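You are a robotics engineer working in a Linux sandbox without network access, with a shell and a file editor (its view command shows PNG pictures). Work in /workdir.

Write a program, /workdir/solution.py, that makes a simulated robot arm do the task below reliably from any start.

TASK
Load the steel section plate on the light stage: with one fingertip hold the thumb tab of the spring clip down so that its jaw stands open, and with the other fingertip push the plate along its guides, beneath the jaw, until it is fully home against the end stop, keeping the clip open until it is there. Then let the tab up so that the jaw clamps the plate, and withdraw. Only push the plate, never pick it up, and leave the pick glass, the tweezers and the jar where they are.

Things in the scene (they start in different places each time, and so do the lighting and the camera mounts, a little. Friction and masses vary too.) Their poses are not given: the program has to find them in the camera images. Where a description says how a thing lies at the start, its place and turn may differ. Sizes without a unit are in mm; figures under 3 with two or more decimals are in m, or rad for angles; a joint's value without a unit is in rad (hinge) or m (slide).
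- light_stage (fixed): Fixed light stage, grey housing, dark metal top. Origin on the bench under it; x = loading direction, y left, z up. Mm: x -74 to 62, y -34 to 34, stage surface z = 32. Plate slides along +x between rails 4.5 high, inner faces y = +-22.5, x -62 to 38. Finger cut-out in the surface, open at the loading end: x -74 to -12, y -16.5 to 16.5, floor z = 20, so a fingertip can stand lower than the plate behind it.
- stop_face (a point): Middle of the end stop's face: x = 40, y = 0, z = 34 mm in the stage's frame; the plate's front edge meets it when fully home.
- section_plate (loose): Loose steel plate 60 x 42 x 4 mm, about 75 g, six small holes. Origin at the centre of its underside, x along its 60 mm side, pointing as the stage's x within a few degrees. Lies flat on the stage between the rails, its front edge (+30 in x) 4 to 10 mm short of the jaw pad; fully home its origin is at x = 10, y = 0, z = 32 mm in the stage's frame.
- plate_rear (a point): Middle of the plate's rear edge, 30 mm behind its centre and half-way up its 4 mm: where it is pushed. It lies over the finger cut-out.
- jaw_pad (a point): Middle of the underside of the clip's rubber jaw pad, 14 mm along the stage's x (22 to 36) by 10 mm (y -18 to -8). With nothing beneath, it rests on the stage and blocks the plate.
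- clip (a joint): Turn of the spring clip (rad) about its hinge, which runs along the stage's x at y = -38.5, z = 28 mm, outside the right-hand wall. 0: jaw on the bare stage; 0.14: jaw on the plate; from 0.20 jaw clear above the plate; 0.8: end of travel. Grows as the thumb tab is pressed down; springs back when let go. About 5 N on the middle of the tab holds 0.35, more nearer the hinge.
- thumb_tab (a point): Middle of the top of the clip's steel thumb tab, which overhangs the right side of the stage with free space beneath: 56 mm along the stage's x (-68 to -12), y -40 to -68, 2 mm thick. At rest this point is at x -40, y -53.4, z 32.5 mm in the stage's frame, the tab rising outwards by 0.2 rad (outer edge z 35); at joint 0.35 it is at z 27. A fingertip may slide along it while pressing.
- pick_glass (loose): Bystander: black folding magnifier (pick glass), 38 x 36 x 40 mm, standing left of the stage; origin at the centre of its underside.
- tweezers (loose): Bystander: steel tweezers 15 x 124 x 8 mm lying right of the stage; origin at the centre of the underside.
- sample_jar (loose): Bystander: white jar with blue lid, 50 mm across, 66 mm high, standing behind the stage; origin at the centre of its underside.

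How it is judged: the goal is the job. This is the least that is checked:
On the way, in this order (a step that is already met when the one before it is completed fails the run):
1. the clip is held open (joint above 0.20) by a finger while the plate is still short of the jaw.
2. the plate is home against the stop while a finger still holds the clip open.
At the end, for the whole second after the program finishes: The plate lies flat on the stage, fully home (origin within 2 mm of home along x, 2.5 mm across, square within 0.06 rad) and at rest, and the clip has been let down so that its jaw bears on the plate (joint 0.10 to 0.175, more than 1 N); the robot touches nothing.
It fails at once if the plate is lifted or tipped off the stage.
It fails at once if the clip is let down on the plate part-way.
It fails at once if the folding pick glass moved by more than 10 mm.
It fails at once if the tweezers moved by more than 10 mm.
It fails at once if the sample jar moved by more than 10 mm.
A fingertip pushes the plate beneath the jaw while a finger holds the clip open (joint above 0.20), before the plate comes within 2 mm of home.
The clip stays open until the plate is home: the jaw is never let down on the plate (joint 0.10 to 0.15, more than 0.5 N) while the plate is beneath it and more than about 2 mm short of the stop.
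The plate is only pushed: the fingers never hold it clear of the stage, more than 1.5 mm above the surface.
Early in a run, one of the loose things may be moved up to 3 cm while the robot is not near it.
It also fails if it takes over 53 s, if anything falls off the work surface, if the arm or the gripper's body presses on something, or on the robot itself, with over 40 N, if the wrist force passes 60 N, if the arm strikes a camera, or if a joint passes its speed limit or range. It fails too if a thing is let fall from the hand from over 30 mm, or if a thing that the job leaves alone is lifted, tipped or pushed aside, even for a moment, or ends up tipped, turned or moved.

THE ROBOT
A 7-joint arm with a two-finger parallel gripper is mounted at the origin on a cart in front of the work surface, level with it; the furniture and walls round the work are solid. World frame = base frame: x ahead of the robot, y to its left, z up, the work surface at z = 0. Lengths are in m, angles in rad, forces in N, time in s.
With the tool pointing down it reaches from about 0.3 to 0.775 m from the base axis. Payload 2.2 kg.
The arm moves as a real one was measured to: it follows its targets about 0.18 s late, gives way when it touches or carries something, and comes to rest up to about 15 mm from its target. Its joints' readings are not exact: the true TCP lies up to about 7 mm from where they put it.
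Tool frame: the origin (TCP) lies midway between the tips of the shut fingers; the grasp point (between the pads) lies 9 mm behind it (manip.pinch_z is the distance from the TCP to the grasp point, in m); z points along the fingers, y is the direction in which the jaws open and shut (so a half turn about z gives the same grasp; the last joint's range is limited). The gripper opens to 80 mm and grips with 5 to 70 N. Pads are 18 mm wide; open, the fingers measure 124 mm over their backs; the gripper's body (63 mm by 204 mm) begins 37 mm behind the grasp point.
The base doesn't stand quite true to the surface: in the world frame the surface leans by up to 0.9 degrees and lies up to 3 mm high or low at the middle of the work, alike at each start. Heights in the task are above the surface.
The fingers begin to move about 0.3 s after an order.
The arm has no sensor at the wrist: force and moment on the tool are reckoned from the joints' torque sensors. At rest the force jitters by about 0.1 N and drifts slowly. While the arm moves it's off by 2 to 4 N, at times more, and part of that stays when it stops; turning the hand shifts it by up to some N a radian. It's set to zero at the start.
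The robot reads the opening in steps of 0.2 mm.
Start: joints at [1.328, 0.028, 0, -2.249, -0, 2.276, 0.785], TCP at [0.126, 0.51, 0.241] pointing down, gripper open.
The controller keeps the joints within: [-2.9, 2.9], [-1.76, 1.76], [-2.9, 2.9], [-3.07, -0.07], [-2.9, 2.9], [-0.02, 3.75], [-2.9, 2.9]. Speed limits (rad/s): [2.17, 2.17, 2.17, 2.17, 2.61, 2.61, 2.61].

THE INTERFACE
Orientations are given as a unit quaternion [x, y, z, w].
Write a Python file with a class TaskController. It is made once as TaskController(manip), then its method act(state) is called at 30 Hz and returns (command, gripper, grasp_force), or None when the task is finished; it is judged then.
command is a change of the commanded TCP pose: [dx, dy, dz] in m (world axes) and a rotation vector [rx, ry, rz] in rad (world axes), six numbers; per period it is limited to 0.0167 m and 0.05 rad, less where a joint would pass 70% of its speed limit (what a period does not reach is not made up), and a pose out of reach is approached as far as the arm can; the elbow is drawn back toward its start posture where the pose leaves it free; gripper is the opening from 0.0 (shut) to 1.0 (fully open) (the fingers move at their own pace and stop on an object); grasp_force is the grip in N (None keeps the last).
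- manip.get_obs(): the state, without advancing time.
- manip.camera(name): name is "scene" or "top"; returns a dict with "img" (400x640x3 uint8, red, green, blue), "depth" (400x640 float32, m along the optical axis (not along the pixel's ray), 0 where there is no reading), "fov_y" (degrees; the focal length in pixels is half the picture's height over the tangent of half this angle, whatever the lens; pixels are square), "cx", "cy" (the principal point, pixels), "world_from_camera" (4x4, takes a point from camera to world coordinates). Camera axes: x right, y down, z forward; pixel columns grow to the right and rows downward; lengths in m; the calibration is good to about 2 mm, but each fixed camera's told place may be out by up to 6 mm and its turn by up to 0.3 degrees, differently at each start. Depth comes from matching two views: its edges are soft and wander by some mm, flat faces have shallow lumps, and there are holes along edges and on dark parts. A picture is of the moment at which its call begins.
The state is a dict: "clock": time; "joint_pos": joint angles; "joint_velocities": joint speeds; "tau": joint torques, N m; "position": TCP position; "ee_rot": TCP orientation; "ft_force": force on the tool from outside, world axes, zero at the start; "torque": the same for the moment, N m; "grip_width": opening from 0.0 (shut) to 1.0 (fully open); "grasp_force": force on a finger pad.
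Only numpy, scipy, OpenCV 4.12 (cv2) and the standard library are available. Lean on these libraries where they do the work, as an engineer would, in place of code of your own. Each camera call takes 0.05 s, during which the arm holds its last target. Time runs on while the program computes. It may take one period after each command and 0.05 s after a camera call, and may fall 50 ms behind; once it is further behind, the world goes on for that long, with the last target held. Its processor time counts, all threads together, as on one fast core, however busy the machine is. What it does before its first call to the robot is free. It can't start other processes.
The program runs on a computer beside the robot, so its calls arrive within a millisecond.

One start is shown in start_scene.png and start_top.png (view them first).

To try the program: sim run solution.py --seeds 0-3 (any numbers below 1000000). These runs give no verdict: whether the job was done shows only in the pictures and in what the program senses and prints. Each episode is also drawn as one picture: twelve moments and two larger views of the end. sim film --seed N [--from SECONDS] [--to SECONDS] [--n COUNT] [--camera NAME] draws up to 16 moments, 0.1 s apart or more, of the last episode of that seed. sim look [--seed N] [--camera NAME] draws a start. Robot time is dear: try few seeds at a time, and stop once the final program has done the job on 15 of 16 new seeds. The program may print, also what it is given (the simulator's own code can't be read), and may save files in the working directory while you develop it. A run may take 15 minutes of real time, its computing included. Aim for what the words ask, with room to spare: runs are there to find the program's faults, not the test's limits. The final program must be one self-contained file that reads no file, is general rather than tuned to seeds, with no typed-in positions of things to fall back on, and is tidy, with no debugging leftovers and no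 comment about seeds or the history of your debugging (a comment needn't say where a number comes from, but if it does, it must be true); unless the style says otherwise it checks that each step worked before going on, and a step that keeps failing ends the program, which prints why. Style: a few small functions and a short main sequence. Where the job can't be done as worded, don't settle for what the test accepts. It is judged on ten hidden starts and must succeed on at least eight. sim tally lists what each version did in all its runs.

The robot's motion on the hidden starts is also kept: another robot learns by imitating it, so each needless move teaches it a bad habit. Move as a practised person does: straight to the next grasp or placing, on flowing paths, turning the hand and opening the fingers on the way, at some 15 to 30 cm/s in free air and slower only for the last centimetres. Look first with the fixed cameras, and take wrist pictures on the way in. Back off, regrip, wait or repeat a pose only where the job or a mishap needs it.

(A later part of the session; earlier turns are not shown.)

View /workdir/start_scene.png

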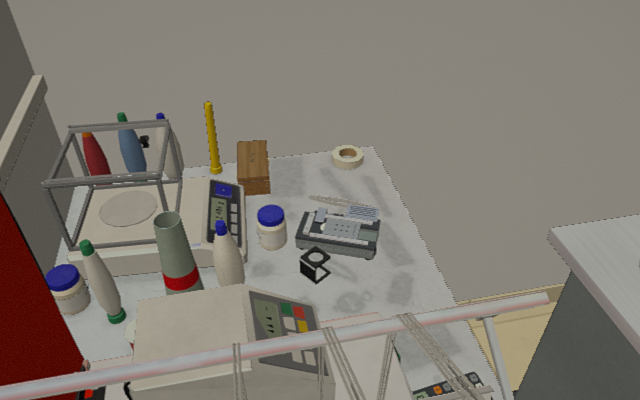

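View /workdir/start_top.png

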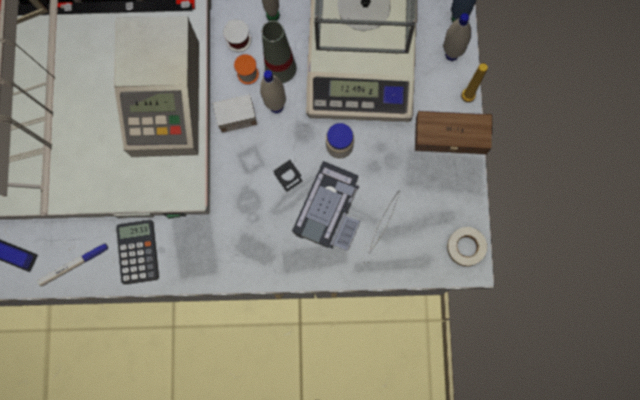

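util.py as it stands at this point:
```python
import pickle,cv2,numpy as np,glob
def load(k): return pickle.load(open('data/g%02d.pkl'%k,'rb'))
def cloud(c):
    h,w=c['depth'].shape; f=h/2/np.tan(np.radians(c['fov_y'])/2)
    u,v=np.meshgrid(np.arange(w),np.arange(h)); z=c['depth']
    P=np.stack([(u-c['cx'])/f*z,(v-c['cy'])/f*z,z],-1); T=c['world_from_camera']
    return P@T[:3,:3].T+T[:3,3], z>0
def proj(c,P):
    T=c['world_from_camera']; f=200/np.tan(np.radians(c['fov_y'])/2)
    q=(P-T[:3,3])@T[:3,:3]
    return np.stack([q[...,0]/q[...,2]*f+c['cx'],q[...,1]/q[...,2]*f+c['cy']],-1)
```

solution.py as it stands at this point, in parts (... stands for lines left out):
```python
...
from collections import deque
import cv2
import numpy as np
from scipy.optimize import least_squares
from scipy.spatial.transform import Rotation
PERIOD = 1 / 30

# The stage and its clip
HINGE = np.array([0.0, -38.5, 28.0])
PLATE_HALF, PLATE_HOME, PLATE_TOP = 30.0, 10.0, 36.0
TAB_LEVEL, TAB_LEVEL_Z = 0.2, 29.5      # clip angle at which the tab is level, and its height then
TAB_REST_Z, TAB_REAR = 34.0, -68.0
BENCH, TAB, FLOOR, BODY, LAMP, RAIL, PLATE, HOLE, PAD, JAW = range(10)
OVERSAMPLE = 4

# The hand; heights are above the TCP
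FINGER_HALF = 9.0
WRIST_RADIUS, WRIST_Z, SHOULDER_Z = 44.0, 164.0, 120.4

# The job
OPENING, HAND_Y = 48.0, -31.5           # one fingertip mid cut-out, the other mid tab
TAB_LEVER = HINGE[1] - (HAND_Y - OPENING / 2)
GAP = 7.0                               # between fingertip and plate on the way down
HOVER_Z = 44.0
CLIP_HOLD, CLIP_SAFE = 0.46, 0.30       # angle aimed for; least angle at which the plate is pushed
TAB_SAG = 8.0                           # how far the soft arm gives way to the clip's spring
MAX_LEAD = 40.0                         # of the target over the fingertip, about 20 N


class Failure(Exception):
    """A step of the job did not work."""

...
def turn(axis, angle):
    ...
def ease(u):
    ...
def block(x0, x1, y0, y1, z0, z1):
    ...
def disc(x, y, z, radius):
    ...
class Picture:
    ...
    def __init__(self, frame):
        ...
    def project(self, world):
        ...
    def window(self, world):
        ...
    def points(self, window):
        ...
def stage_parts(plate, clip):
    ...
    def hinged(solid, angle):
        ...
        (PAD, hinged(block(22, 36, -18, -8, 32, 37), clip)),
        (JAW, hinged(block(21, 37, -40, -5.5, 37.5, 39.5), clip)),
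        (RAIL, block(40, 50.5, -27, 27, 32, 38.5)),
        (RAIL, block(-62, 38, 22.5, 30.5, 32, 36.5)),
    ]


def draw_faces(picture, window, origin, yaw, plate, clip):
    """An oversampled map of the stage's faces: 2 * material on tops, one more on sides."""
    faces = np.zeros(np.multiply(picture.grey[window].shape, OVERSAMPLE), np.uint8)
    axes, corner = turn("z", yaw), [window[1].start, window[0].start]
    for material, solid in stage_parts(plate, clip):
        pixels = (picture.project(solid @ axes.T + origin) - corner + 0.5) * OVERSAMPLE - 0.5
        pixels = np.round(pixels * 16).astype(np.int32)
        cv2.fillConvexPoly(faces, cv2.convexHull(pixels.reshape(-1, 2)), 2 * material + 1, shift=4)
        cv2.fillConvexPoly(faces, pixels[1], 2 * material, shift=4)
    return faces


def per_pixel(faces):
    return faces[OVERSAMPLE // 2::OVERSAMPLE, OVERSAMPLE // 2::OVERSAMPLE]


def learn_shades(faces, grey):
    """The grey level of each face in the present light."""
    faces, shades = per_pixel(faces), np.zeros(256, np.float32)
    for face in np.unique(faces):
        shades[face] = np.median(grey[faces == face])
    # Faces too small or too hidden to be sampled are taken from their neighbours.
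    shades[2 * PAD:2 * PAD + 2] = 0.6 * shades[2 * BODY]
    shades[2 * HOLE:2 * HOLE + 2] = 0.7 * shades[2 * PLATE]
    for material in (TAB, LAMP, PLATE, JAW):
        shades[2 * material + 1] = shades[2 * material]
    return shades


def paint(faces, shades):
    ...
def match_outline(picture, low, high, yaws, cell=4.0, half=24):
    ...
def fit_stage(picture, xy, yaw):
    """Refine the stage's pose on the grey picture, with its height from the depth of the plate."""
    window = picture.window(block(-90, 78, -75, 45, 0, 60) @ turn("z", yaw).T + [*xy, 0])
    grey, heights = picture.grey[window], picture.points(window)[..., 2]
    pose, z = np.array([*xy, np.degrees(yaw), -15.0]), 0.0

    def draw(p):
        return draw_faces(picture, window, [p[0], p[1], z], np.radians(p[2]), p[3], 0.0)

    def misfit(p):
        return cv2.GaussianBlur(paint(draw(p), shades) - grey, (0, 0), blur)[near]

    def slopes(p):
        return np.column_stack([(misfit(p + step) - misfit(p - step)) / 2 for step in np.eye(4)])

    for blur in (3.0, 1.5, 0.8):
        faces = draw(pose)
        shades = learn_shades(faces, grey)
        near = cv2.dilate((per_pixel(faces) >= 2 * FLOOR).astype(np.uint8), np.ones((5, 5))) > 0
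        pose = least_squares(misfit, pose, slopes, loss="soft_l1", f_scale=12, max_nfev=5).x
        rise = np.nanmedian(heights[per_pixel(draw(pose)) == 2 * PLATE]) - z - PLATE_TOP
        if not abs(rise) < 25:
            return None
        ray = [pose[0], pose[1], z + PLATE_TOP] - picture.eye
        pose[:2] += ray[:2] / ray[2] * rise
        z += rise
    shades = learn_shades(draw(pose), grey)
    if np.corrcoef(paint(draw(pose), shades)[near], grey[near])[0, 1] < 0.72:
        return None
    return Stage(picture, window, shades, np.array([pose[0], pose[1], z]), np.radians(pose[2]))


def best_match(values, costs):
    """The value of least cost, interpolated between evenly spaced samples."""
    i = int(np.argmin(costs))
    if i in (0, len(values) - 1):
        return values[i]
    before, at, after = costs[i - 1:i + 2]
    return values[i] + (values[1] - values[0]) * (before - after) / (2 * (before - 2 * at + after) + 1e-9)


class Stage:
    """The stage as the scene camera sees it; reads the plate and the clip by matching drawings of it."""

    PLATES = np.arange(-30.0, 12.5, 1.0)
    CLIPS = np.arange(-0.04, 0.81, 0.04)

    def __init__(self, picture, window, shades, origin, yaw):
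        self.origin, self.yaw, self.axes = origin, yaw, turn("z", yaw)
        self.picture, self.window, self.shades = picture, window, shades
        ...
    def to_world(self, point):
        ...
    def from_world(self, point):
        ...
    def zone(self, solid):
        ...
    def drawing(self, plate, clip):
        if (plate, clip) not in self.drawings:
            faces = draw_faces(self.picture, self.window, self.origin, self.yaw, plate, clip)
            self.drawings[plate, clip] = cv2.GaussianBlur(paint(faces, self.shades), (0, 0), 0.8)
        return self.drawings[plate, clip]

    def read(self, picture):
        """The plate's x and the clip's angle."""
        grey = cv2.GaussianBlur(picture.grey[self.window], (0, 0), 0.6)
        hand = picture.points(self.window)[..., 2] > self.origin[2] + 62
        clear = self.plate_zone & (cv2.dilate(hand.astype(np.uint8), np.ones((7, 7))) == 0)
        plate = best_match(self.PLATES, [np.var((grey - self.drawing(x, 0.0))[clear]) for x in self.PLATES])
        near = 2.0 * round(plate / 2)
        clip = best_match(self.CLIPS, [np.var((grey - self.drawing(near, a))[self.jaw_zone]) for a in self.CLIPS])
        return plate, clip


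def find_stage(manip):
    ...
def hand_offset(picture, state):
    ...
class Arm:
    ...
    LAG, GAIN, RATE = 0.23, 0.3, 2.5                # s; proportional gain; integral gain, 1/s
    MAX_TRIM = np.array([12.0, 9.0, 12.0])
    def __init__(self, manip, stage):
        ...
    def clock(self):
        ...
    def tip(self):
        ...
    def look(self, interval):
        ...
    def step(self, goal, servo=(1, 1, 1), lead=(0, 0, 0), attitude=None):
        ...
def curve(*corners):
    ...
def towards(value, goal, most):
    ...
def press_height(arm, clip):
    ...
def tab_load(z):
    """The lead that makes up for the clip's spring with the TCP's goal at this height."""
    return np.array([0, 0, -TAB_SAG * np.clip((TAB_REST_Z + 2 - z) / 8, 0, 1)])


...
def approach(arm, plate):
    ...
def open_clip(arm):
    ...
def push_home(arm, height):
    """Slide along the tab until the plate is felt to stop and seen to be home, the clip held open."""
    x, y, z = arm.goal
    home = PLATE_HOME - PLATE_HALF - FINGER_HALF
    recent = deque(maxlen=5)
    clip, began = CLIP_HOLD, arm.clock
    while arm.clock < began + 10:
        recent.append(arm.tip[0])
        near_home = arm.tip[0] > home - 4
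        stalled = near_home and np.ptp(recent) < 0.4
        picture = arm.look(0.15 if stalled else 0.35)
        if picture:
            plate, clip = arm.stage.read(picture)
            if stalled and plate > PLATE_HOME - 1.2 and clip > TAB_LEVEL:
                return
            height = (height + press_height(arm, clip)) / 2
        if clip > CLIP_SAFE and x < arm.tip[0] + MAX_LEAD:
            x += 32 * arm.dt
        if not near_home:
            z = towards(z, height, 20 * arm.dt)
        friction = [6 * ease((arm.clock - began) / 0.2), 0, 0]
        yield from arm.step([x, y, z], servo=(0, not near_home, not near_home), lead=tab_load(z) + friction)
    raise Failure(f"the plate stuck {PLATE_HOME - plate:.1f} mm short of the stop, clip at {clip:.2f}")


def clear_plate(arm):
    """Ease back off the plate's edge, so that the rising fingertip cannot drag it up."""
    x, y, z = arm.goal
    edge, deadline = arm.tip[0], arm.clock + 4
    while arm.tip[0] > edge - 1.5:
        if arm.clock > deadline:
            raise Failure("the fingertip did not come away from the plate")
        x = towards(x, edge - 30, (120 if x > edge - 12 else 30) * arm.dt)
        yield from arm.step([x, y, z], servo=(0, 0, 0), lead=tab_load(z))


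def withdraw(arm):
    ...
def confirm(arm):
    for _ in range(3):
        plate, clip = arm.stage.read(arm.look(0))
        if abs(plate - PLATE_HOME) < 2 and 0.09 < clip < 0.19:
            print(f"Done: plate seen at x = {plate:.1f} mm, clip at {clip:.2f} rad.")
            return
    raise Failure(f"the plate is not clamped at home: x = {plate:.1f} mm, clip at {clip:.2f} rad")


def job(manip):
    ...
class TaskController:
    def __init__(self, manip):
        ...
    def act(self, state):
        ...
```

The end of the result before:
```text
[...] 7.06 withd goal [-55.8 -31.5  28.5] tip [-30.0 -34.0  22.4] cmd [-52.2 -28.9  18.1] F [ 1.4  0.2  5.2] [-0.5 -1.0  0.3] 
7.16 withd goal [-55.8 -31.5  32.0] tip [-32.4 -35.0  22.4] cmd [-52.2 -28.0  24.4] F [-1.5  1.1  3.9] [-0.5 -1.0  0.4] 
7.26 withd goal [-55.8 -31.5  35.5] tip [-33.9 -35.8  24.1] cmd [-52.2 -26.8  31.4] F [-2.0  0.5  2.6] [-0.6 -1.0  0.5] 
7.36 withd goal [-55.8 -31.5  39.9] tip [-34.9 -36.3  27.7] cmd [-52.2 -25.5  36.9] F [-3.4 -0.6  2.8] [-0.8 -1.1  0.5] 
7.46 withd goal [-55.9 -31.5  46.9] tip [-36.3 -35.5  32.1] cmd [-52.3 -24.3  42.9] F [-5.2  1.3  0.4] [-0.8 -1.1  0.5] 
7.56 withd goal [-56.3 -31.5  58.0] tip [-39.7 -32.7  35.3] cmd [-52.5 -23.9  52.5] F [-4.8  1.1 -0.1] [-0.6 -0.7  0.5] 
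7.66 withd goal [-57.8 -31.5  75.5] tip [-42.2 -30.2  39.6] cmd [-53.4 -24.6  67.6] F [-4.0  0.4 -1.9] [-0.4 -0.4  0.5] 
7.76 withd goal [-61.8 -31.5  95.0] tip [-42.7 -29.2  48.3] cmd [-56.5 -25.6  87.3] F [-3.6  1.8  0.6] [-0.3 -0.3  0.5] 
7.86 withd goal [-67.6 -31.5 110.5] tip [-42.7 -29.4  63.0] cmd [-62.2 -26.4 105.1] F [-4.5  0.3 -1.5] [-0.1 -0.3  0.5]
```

```bash
cd /workdir; cat > v11.py <<'E'
from solution import *; import pickle,sys
from util import load
rows=[]
for f in sys.argv[1:]:
    d=pickle.load(open(f,'rb')); P=[p for p in d['pics']]
    class M:
        def camera(s,n): return P[0 if n=='top' else 1][2]
    S,pl=find_stage(M()); t=[]
    for k in(1,-2,-1):
        p=Picture(P[k][2]); r=S.read(p)
        for a in(p.grey[S.window],S.drawing(r[0] if k==1 else 10.,[0,.48,.14][[1,-2,-1].index(k)])):
            u,v=p.project(S.to_world(np.array([5,-5,34.])))-[S.window[1].start,S.window[0].start]
            t.append(cv2.resize(cv2.getRectSubPix(a,(80,56),(float(u),float(v))),None,fx=7,fy=7,interpolation=cv2.INTER_CUBIC))
    rows+= [np.hstack(t[::2]),np.hstack(t[1::2])]
cv2.imwrite('a.png',np.vstack(rows).clip(0,255).astype(np.uint8))
E
python3 v11.py data/r_*
```

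View /workdir/a.png

View /workdir/pics/film_15_1.png

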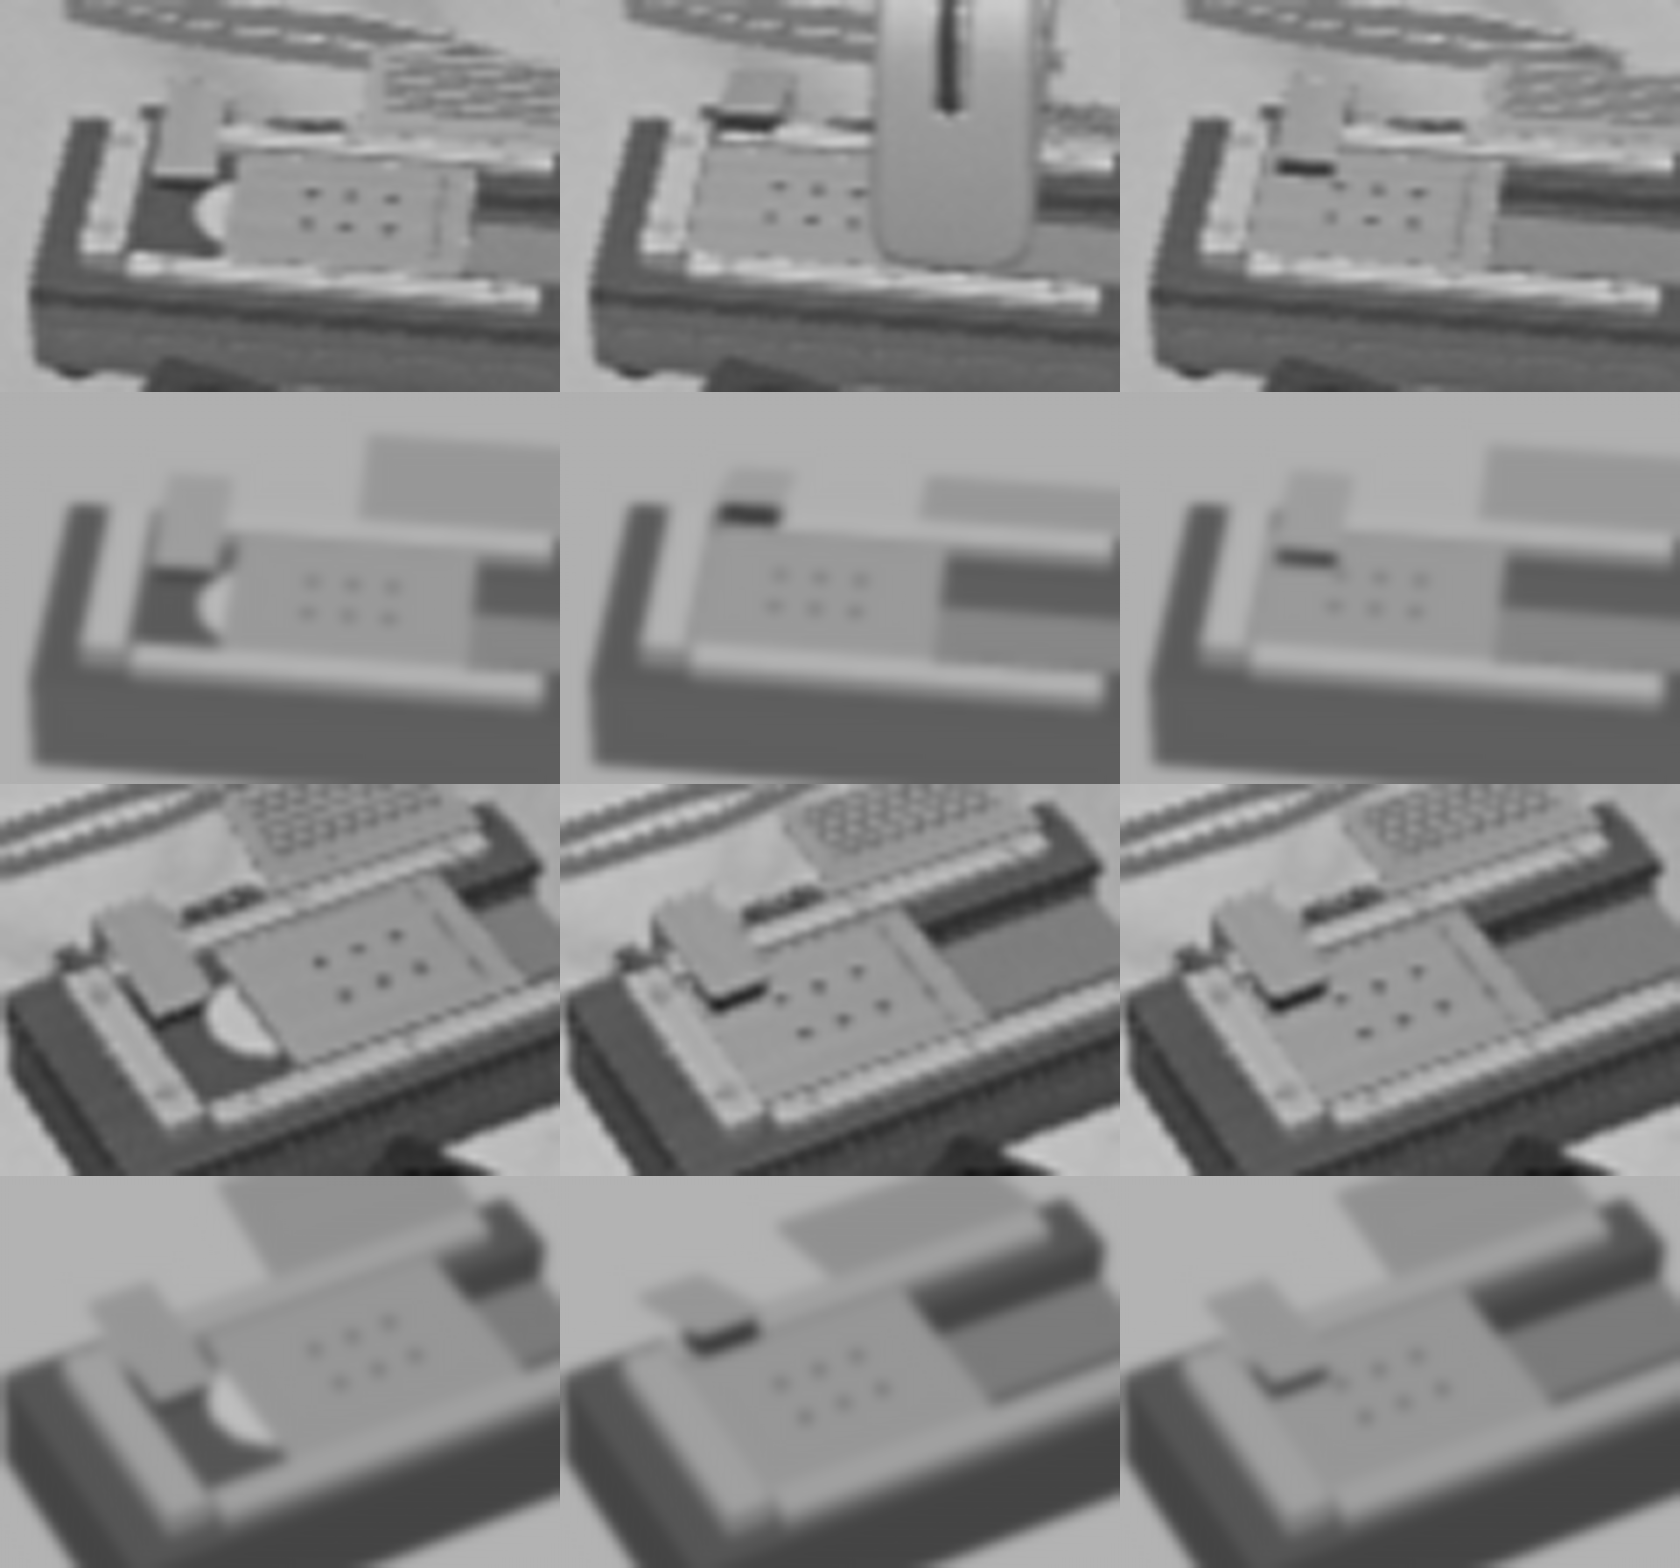

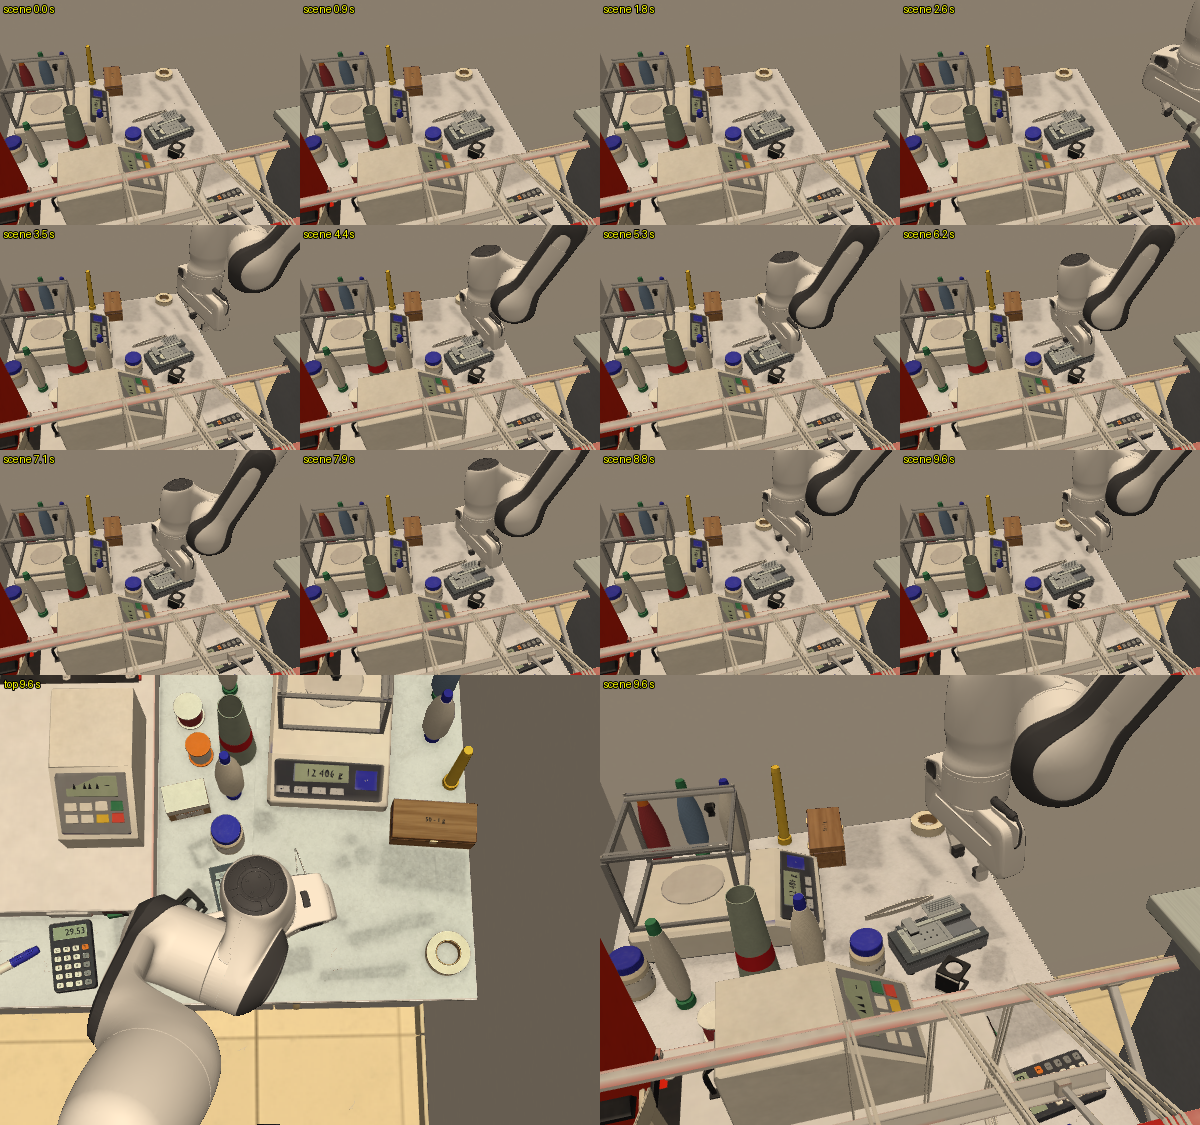

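```bash
cd /workdir; python3 - <<'E'
s=open('solution.py').read()
a=s.index('    return [\n        (TAB'); b=s.index('def draw_faces')
s=s[:a]+'''    walls = [(-74, 62, -34, -16.5), (-12, 62, -16.5, 16.5), (-74, 62, 16.5, 34)]
    return [
        (TAB, hinged(block(-68, -12, -68, -35, 27.5, 29.5), clip - TAB_LEVEL)),
        (HOUSING, block(*walls[0], 4, G['top'])),
        (HOUSING, block(-74, -12, -16.5, 16.5, 4, 20)),
        *[(HOUSING, block(*wall, G['foot'], G['top'])) for wall in walls[1:]],
        *[(DECK, block(*wall, G['top'], 32)) for wall in walls],
        (LAMP, disc(10, 0, 32, G['lamp'])),
        (RAIL, block(-62, 38, -G['rail'], -22.5, 32, 36.5)),
        (PLATE, block(plate - PLATE_HALF, plate + PLATE_HALF, -21, 21, 32, PLATE_TOP)),
        *[(HOLE, disc(plate + x, y, PLATE_TOP, 1.5)) for x in (-10, 0, 10) for y in (-6, 6)],
        (PAD, hinged(block(22, 36, -18, -8, 32, G['jz']), clip)),
        (JAW, hinged(block(G['jx0'], G['jx1'], -40, G['jy'], G['jz'], G['jz']+G['jt']), clip)),
        (RAIL, block(40, G['sx'], -G['sy'], G['sy'], 32, G['sz'])),
        (RAIL, block(-62, 38, 22.5, G['rail'], 32, 36.5)),
    ]


'''+s[b:]
s=s.replace('BENCH, TAB, FLOOR, BODY,','BENCH, TAB, HOUSING, DECK,').replace('2 * FLOOR','2 * HOUSING').replace('0.6 * shades[2 * BODY]','0.5 * shades[2 * DECK]').replace('0.7 * shades[2 * PLATE]','0.5 * shades[2 * PLATE]')
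s=s.replace("paint(faces, self.shades), (0, 0), 0.8)","paint(faces, self.shades), (0, 0), 0.7)").replace("[self.window], (0, 0), 0.6)","[self.window], (0, 0), 0.7)")
s=s.replace("OVERSAMPLE = 4","OVERSAMPLE = 4\nG=dict(top=27.,foot=4.,lamp=15.,rail=30.5,jz=36.,jx0=21.,jx1=37.,jy=-5.5,jt=3.,sx=50.5,sy=27.,sz=38.5)")
open('solg.py','w').write(s)
E
cat > t2.py <<'E'
from solg import *; import pickle,glob
from util import load
class M:
    def __init__(s,a,b): s.d=dict(top=a,scene=b)
    def camera(s,n): return s.d[n]
sets=[(load(k)['top'][0],load(k)['scene'][0],None) for k in (1,3,4,5,6,7)]
for f in glob.glob('data/r_*'):
    P=pickle.load(open(f,'rb'))['pics']; sets.append((P[0][2],P[1][2],P[-1][2]))
keys=list(G); x0=np.array([G[k] for k in keys])
for it in range(4):
    F=[]
    for a,b,e in sets:
        S,pl=find_stage(M(a,b)); p=Picture(b); F.append((S,p,pl,0))
        print(np.round(S.read(p),2),end=' ')
        if e: p=Picture(e); F+=[(S,p,10,.14)]*2; print('END',np.round(S.read(p),2),end=' ')
    print()
    Z=[S.zone(block(-76,64,-42,36,4,42)) for S,*_ in F]
    def f(x):
        G.update(zip(keys,x))
        return np.concatenate([cv2.GaussianBlur(paint(draw_faces(p,S.window,S.origin,S.yaw,pl,cl),S.shades)-p.grey[S.window],(0,0),.7)[z] for (S,p,pl,cl),z in zip(F,Z)]+[(x-x0)*10])
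    r=least_squares(f,np.array([G[k] for k in keys]),lambda x:np.column_stack([f(x+d)-f(x-d) for d in np.eye(len(x))*.5]),loss='soft_l1',f_scale=12,max_nfev=6); f(r.x)
    print({k:round(float(v),1) for k,v in G.items()},r.cost)
t=[]
for S,p,pl,cl in (F[1],F[-1],F[-4]):
    u,v=p.project(S.to_world(np.array([-5,-5,30.])))-[S.window[1].start,S.window[0].start]
    g=p.grey[S.window]; m=paint(draw_faces(p,S.window,S.origin,S.yaw,pl,cl),S.shades)
    t.append(np.hstack([cv2.resize(cv2.getRectSubPix(a,(96,64),(float(u),float(v))),None,fx=6,fy=6,interpolation=cv2.INTER_CUBIC) for a in(g,m,g-m+128)]))
cv2.imwrite('a.png',np.vstack(t).clip(0,255).astype(np.uint8))
E
python3 t2.py
```

View /workdir/a.png

```text
[-14.29   0.  ] [-17.01   0.  ] [-1.475e+01 -1.000e-02] [-17.6   -0.02] [-16.11   0.  ] [-1.229e+01 -1.000e-02] [-1.308e+01  1.000e-02] END [10.8   0.14] [-5.   -0.04] END [12.    0.08] 
{'top': 26.8, 'foot': 3.1, 'lamp': 14.8, 'rail': 29.9, 'jz': 35.7, 'jx0': 21.5, 'jx1': 36.9, 'jy': -6.5, 'jt': 2.9, 'sx': 50.4, 'sy': 25.0, 'sz': 37.6} 2639209.731917107
[-1.436e+01 -1.000e-02] [-16.66  -0.04] [-14.86  -0.04] [-17.6   -0.04] [-16.16  -0.04] [-12.16  -0.04] [-1.316e+01 -1.000e-02] END [10.67  0.14] [-14.13  -0.04] END [12.    0.07] 
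{'top': 26.9, 'foot': 3.2, 'lamp': 15.0, 'rail': 29.5, 'jz': 36.3, 'jx0': 21.5, 'jx1': 37.0, 'jy': -5.7, 'jt': 1.7, 'sx': 50.3, 'sy': 24.7, 'sz': 37.6} 2481342.995386004
[-1.437e+01 -1.000e-02] [-16.72  -0.04] [-14.79  -0.04] [-17.57  -0.04] [-16.16  -0.02] [-12.12  -0.04] [-13.13  -0.  ] END [10.67  0.14] [-5.23 -0.04] END [12.    0.07] 
{'top': 27.0, 'foot': 3.0, 'lamp': 14.9, 'rail': 29.3, 'jz': 36.4, 'jx0': 21.5, 'jx1': 37.0, 'jy': -5.5, 'jt': 1.7, 'sx': 50.3, 'sy': 24.5, 'sz': 37.8} 2529263.9053078466
[-14.4  -0. ] [-16.68  -0.04] [-14.8   -0.04] [-17.63  -0.04] [-16.21  -0.04] [-12.18  -0.04] [-13.13   0.  ] END [10.69  0.14] [-4.85 -0.04] END [12.    0.05] 
{'top': 27.0, 'foot': 2.4, 'lamp': 14.9, 'rail': 29.2, 'jz': 36.0, 'jx0': 21.5, 'jx1': 37.0, 'jy': -5.9, 'jt': 1.8, 'sx': 50.3, 'sy': 24.5, 'sz': 38.0} 2640657.321587368
```

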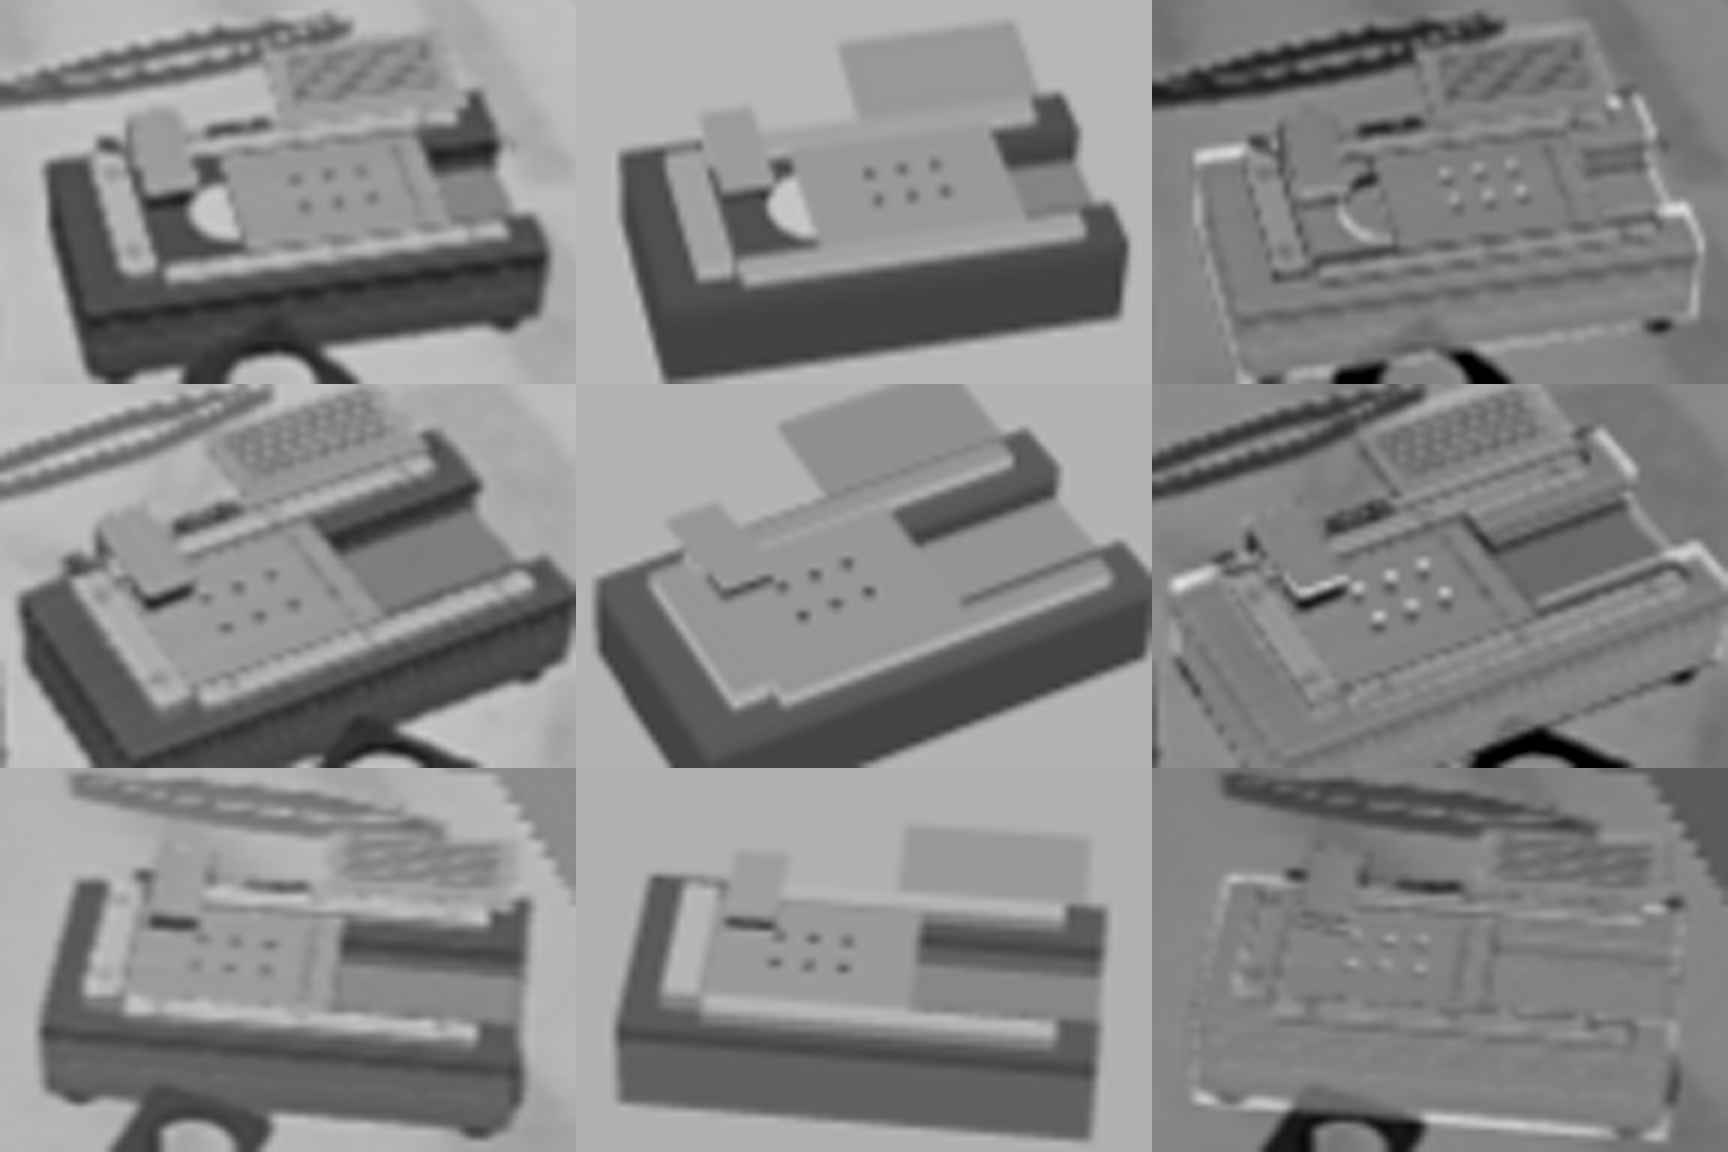

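```bash
cd /workdir; cat > t3.py <<'E'
from solg import *; import pickle,glob
from util import load
np.set_printoptions(precision=2,suppress=True,linewidth=200)
class M:
    def __init__(s,a,b): s.d=dict(top=a,scene=b)
    def camera(s,n): return s.d[n]
for k in range(8):
    d=load(k); S,pl=find_stage(M(d['top'][0],d['scene'][0])); sc=Picture(d['scene'][0])
    xy,yaw=match_outline(sc,S.origin[:2]-28,S.origin[:2]+28,S.yaw+np.radians([-6,-3,0,3,6]))
    print(S.origin,xy-S.origin[:2],round(np.degrees(yaw-S.yaw)),S.shades[[0,2,4,5,6,7,8,10,11,12,18]]/S.shades[12])
E
python3 t3.py
```

```text
[ 496.4  -237.96   -1.3 ] [ 2. -2.] -3 [1.14 0.99 0.88 0.63 0.59 0.47 1.21 1.17 0.85 1.   1.03]
[ 514.72 -157.2    -7.79] [-2. -2.] 0 [1.13 0.95 0.84 0.68 0.47 0.4  1.26 1.1  0.94 1.   1.03]
[ 541.43 -134.01   -9.93] [-2.  2.] 0 [1.19 0.95 0.97 0.46 0.59 0.58 0.   0.99 1.11 1.   1.  ]
[ 527.09 -226.44   -4.41] [-2. -2.] 0 [1.2  0.99 0.86 0.44 0.52 0.31 1.28 1.1  0.71 1.   1.02]
[ 510.94 -268.69    1.41] [-2. -2.] -3 [1.21 0.94 0.93 0.58 0.59 0.44 1.4  1.18 0.8  1.   1.01]
[ 483.17 -182.42    0.76] [2. 2.] 0 [1.11 0.94 0.77 0.38 0.47 0.35 1.36 1.14 0.69 1.   1.01]
[ 522.33 -185.06   -2.54] [-2. -2.] 0 [1.2  0.95 0.85 0.53 0.55 0.39 1.37 1.12 0.75 1.   0.99]
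[ 497.17 -220.4    -0.79] [-2. -2.] -3 [1.12 0.96 0.79 0.51 0.52 0.39 1.19 1.1  0.72 1.   0.99]
```

```bash
cd /workdir; python3 - <<'E'
s=open('solg.py').read()
a=s.index('def learn_shades'); b=s.index('def paint')
s=s[:a]+'''def learn_shades(faces, grey, aligned):
    """The faces' grey levels in the present light; large faces are sampled once the drawing is aligned."""
    faces, shades = per_pixel(faces), np.zeros(256, np.float32)
    shades[:SHADES.size] = SHADES.ravel()
    shades *= np.median(grey / shades[faces])
    for face in np.unique(faces) if aligned else []:
        if face // 2 not in (HOLE, PAD) and np.count_nonzero(faces == face) > 25:
            shades[face] = np.median(grey[faces == face])
    return shades


'''+s[b:]
s=s.replace("OVERSAMPLE = 4\n","""SHADES = np.array([(1.16, 1.16), (0.96, 0.9), (0.85, 0.53), (0.53, 0.4), (1.3, 1.3), (1.13, 0.78),
                   (1.0, 0.85), (0.65, 0.65), (0.25, 0.25), (1.0, 0.85)])    # top and side of each material
OVERSAMPLE = 4
""")
s=s.replace("learn_shades(faces, grey)\n        near","learn_shades(faces, grey, aligned=blur < 1)\n        near").replace("learn_shades(draw(pose), grey)","learn_shades(draw(pose), grey, aligned=True)")
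s=s.replace("block(-90, 78, -75, 45, 0, 60)","block(-90, 78, -75, 45, -12, 60)").replace("(3.0, 1.5, 0.8)","(3.0, 1.5, 0.9, 0.7)")
open('solg.py','w').write(s)
E
python3 t3.py; python3 t2.py
```

View /workdir/a.png

```text
[ 496.46 -237.87   -1.29] [-2. -2.] 0 [1.14 0.99 0.88 0.63 0.59 0.47 1.21 1.17 0.85 1.   1.03]
[ 514.78 -157.02   -7.8 ] [-2. -2.] 0 [1.13 0.95 0.84 0.68 0.47 0.4  1.26 1.1  0.94 1.   1.03]
[ 542.52 -130.87   -9.22] [-2. -2.] 0 [1.19 0.97 0.82 0.47 0.57 0.38 1.27 1.11 0.74 1.   1.01]
[ 527.23 -225.95   -4.42] [-2. -2.] 0 [1.2  0.99 0.86 0.44 0.52 0.29 1.28 1.12 0.7  1.   1.02]
[ 511.04 -268.53    1.42] [-2. -2.] 0 [1.21 0.95 0.93 0.58 0.59 0.44 1.36 1.18 0.8  1.   1.01]
[ 483.3  -182.1     0.76] [2. 2.] 0 [1.13 0.94 0.77 0.38 0.47 0.35 1.36 1.14 0.63 1.   1.01]
[ 522.37 -184.99   -2.55] [-2. -2.] 0 [1.2  0.95 0.85 0.53 0.55 0.39 1.37 1.12 0.75 1.   0.99]
[ 497.15 -220.29   -0.79] [-2. -2.] 0 [1.11 0.96 0.79 0.51 0.52 0.39 1.27 1.1  0.72 1.   0.99]
[-1.43e+01 -1.00e-02] [-1.717e+01 -1.000e-02] [-15.05  -0.04] [-17.71  -0.04] [-1.617e+01 -1.000e-02] [-12.18  -0.04] [-1.312e+01 -1.000e-02] END [10.64  0.13] [-15.43   0.  ] END [11.03  0.12] 
{'top': 26.2, 'foot': 4.9, 'lamp': 14.8, 'rail': 29.9, 'jz': 36.6, 'jx0': 21.3, 'jx1': 36.9, 'jy': -5.5, 'jt': 2.0, 'sx': 50.5, 'sy': 25.4, 'sz': 37.4} 2275055.650840288
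[-1.44e+01 -1.00e-02] [-1.722e+01 -1.000e-02] [-14.98  -0.04] [-17.69  -0.04] [-16.23  -0.02] [-12.2   -0.04] [-1.321e+01 -1.000e-02] END [10.52  0.13] [-1.535e+01 -1.000e-02] END [11.02  0.12] 
{'top': 26.4, 'foot': 5.2, 'lamp': 14.8, 'rail': 29.4, 'jz': 36.3, 'jx0': 21.3, 'jx1': 36.8, 'jy': -5.9, 'jt': 2.4, 'sx': 50.4, 'sy': 25.3, 'sz': 37.7} 2225756.832024385
[-14.39  -0.02] [-17.29  -0.  ] [-15.02  -0.04] [-17.66  -0.04] [-1.625e+01 -1.000e-02] [-12.28  -0.04] [-1.321e+01 -1.000e-02] END [10.53  0.13] [-15.52  -0.  ] END [10.93  0.13] 
{'top': 26.7, 'foot': 5.4, 'lamp': 14.7, 'rail': 29.1, 'jz': 36.2, 'jx0': 21.3, 'jx1': 36.8, 'jy': -6.1, 'jt': 2.7, 'sx': 50.4, 'sy': 25.2, 'sz': 37.9} 2180977.3983720117
[-14.37  -0.02] [-1.734e+01 -1.000e-02] [-14.98  -0.04] [-17.68  -0.04] [-1.626e+01 -1.000e-02] [-12.32  -0.04] [-1.321e+01 -1.000e-02] END [10.52  0.14] [-1.56e+01 -1.00e-02] END [10.92  0.13] 
{'top': 26.9, 'foot': 5.6, 'lamp': 14.7, 'rail': 28.9, 'jz': 36.4, 'jx0': 21.3, 'jx1': 36.8, 'jy': -6.1, 'jt': 2.7, 'sx': 50.3, 'sy': 25.1, 'sz': 38.0} 2234804.2408385607
```

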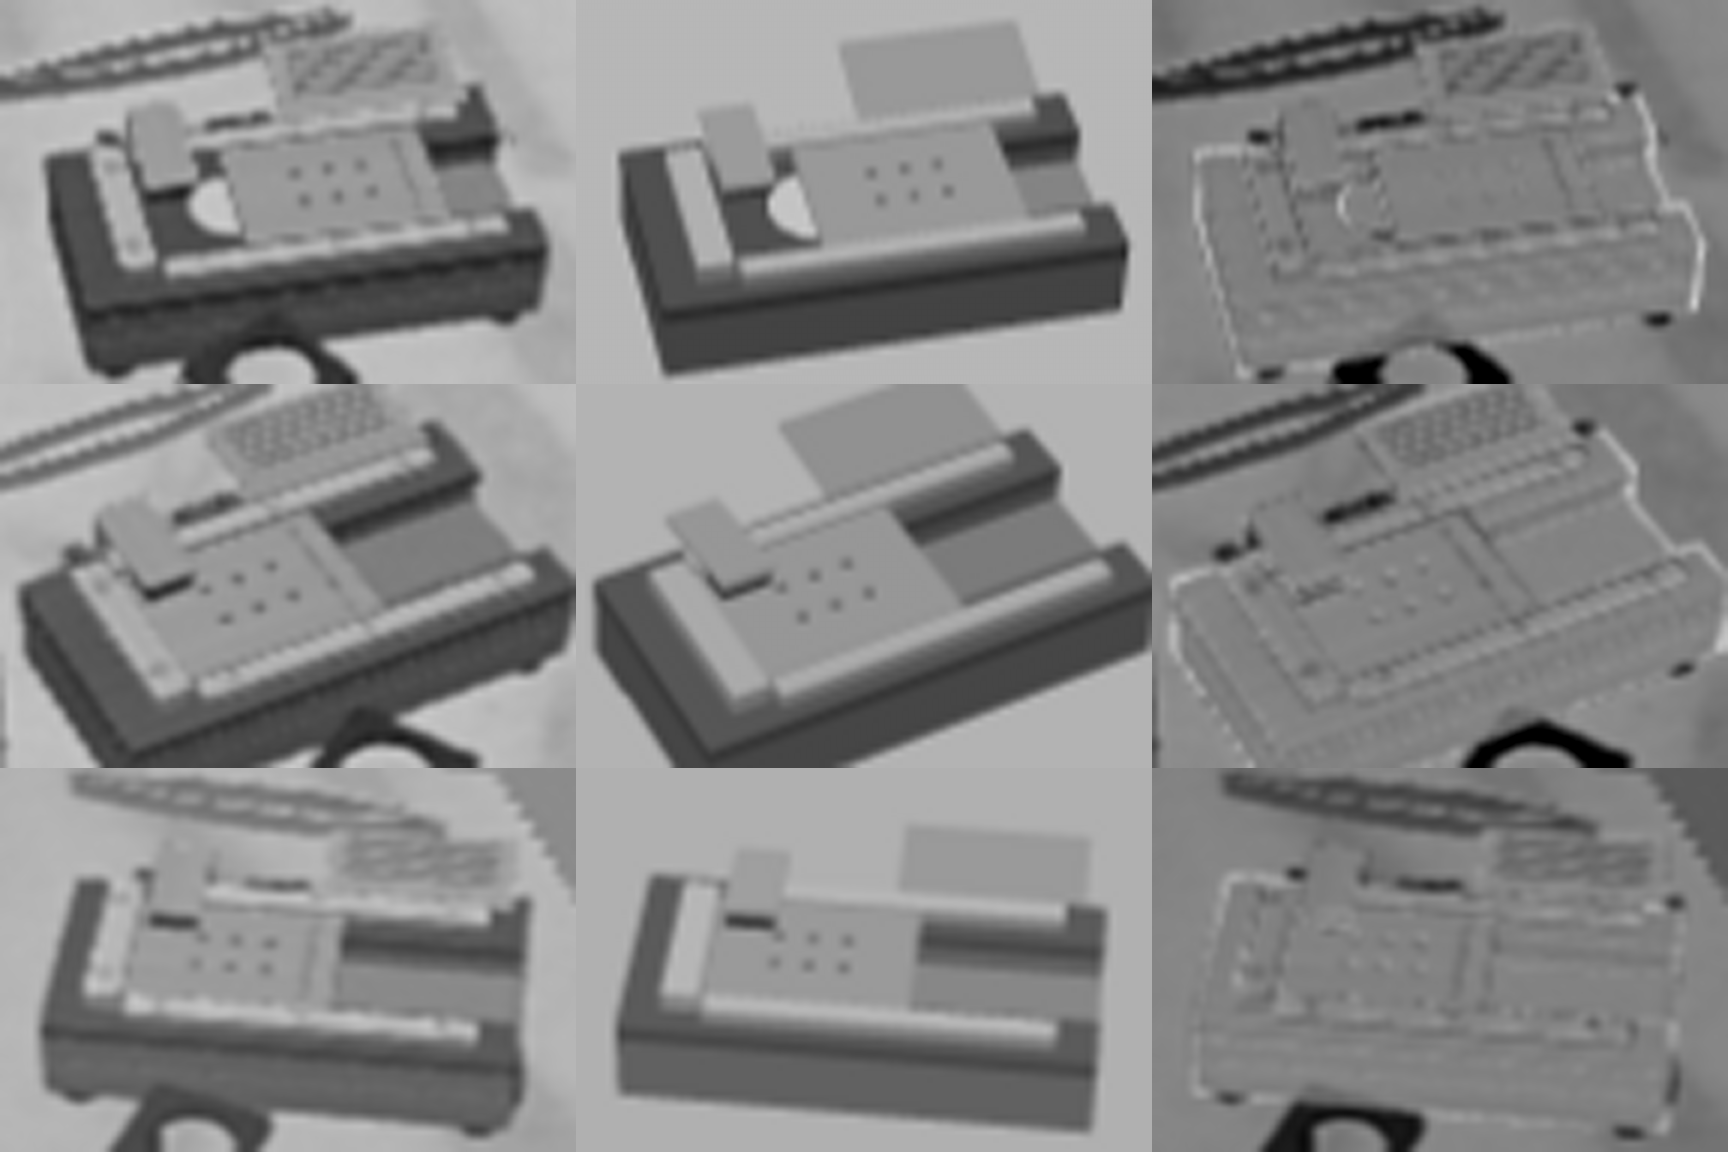

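```bash
cd /workdir; python3 - <<'E'
import re
s=open('solg.py').read()
s=s.replace("G['jz']+G['jt']","39").replace("block(*walls[0], 4,","block(*walls[0], 5,").replace("16.5, 4, 20","16.5, 5, 20")
for k,v in dict(top=26.5,foot=5,lamp=15,rail=29.5,jz=36.5,jx0=21.3,jx1=36.8,jy=-6,sx=50.4,sy=25.3,sz=37.8).items(): s=s.replace("G['%s']"%k,str(v))
s=re.sub(r"\nG=dict.*","",s)
s=s.replace("PLATES = np.arange(-30.0, 12.5, 1.0)","PLATES = np.arange(-30.0, 13.5, 1.0)")
s=s.replace('''    """The lead that makes up for the clip's spring with the TCP's goal at this height."""
    return np.array([0, 0, -TAB_SAG * np.clip((TAB_REST_Z + 2 - z) / 8, 0, 1)])''','''    """The lead that makes up for the clip's spring with the TCP's goal at this height."""
    return TAB_LEAD * np.clip((TAB_REST_Z + 2 - z) / 8, 0, 1)''')
s=s.replace("TAB_SAG = 8.0                           # how far the soft arm gives way to the clip's spring","TAB_LEAD = np.array([0.0, 3.0, -8.0])   # the sloping tab pushes the soft arm up and outwards by this much")
s=s.replace("stalled = near_home and np.ptp(recent) < 0.4","stalled = arm.tip[0] > home - 10 and np.ptp(recent) < 0.4").replace("plate > PLATE_HOME - 1.2","plate > PLATE_HOME - 0.8")
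s=s.replace("        x = towards(x, edge - 30, (120 if x > edge - 12 else 30) * arm.dt)\n","        x = towards(x, edge - 40, (150 if x > edge - 27 else 20) * arm.dt)\n        if x < edge - 5:\n            z = towards(z, TAB_LEVEL_Z, 15 * arm.dt)\n")
s=s.replace("edge - 1.5","edge - 1.2")
s=s.replace("if abs(plate - PLATE_HOME) < 2 and 0.09 < clip < 0.19:","if plate > PLATE_HOME - 1.2 and 0.08 < clip < TAB_LEVEL:")
open('solution.py','w').write(s)
E
cat > t4.py <<'E'
from solution import *; import pickle,glob
from util import load
np.set_printoptions(precision=2,suppress=True,linewidth=200)
class M:
    def __init__(s,a,b): s.d=dict(top=a,scene=b)
    def camera(s,n): return s.d[n]
rng=np.random.default_rng(0)
for k in range(8):
    d=load(k); S,pl=find_stage(M(d['top'][0],d['scene'][0])); sc=Picture(d['scene'][0]); E=[]
    for i in range(15):
        T=fit_stage(sc,S.origin[:2]+rng.uniform(-7,7,2),S.yaw+rng.uniform(-.09,.09))
        E.append(np.r_[T.origin-S.origin,np.degrees(T.yaw-S.yaw),T.read(sc)[0]-pl] if T else np.full(5,99))
    print(k,np.abs(E).max(0),[fit_stage(sc,S.origin[:2]+o,S.yaw) is None for o in([60,0],[0,-50],[0,100],[-30,0])])
for f in glob.glob('data/r_*'):
    P=pickle.load(open(f,'rb'))['pics']; S,pl=find_stage(M(P[0][2],P[1][2]))
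    print(np.array([S.read(Picture(p[2])) for p in P[1:]]).T)
E
python3 t4.py
```

```text
0 [0.03 0.07 0.02 0.04 0.03] [True, True, True, False]
1 [0.03 0.04 0.   0.1  0.04] [True, True, True, False]
2 [0.06 0.03 0.02 0.03 0.08] [True, True, True, True]
3 [0.08 0.02 0.02 0.22 0.06] [True, True, True, False]
4 [0.02 0.06 0.01 0.06 0.02] [True, True, True, False]
5 [0.05 0.1  0.01 0.04 0.03] [True, True, True, True]
6 [0.01 0.02 0.01 0.07 0.02] [True, True, True, False]
7 [0.05 0.06 0.01 0.03 0.04] [True, True, True, True]
[[-13.17 -13.17 -13.17 -13.17 -13.16 -13.32 -13.37 -13.36 -13.38  -3.64   7.47  10.66  10.57]
 [ -0.02  -0.02  -0.02  -0.02  -0.02  -0.02   0.12   0.44   0.48   0.5    0.5    0.51   0.13]]
[[-15.56 -15.57 -15.56 -15.56 -15.55 -15.55 -15.57 -15.49 -15.42  -6.31   5.13  11.1   10.96  10.96  10.95]
 [ -0.01  -0.01  -0.02  -0.01  -0.01  -0.01   0.13   0.41   0.48   0.53   0.53   0.54   0.12   0.12   0.12]]
```

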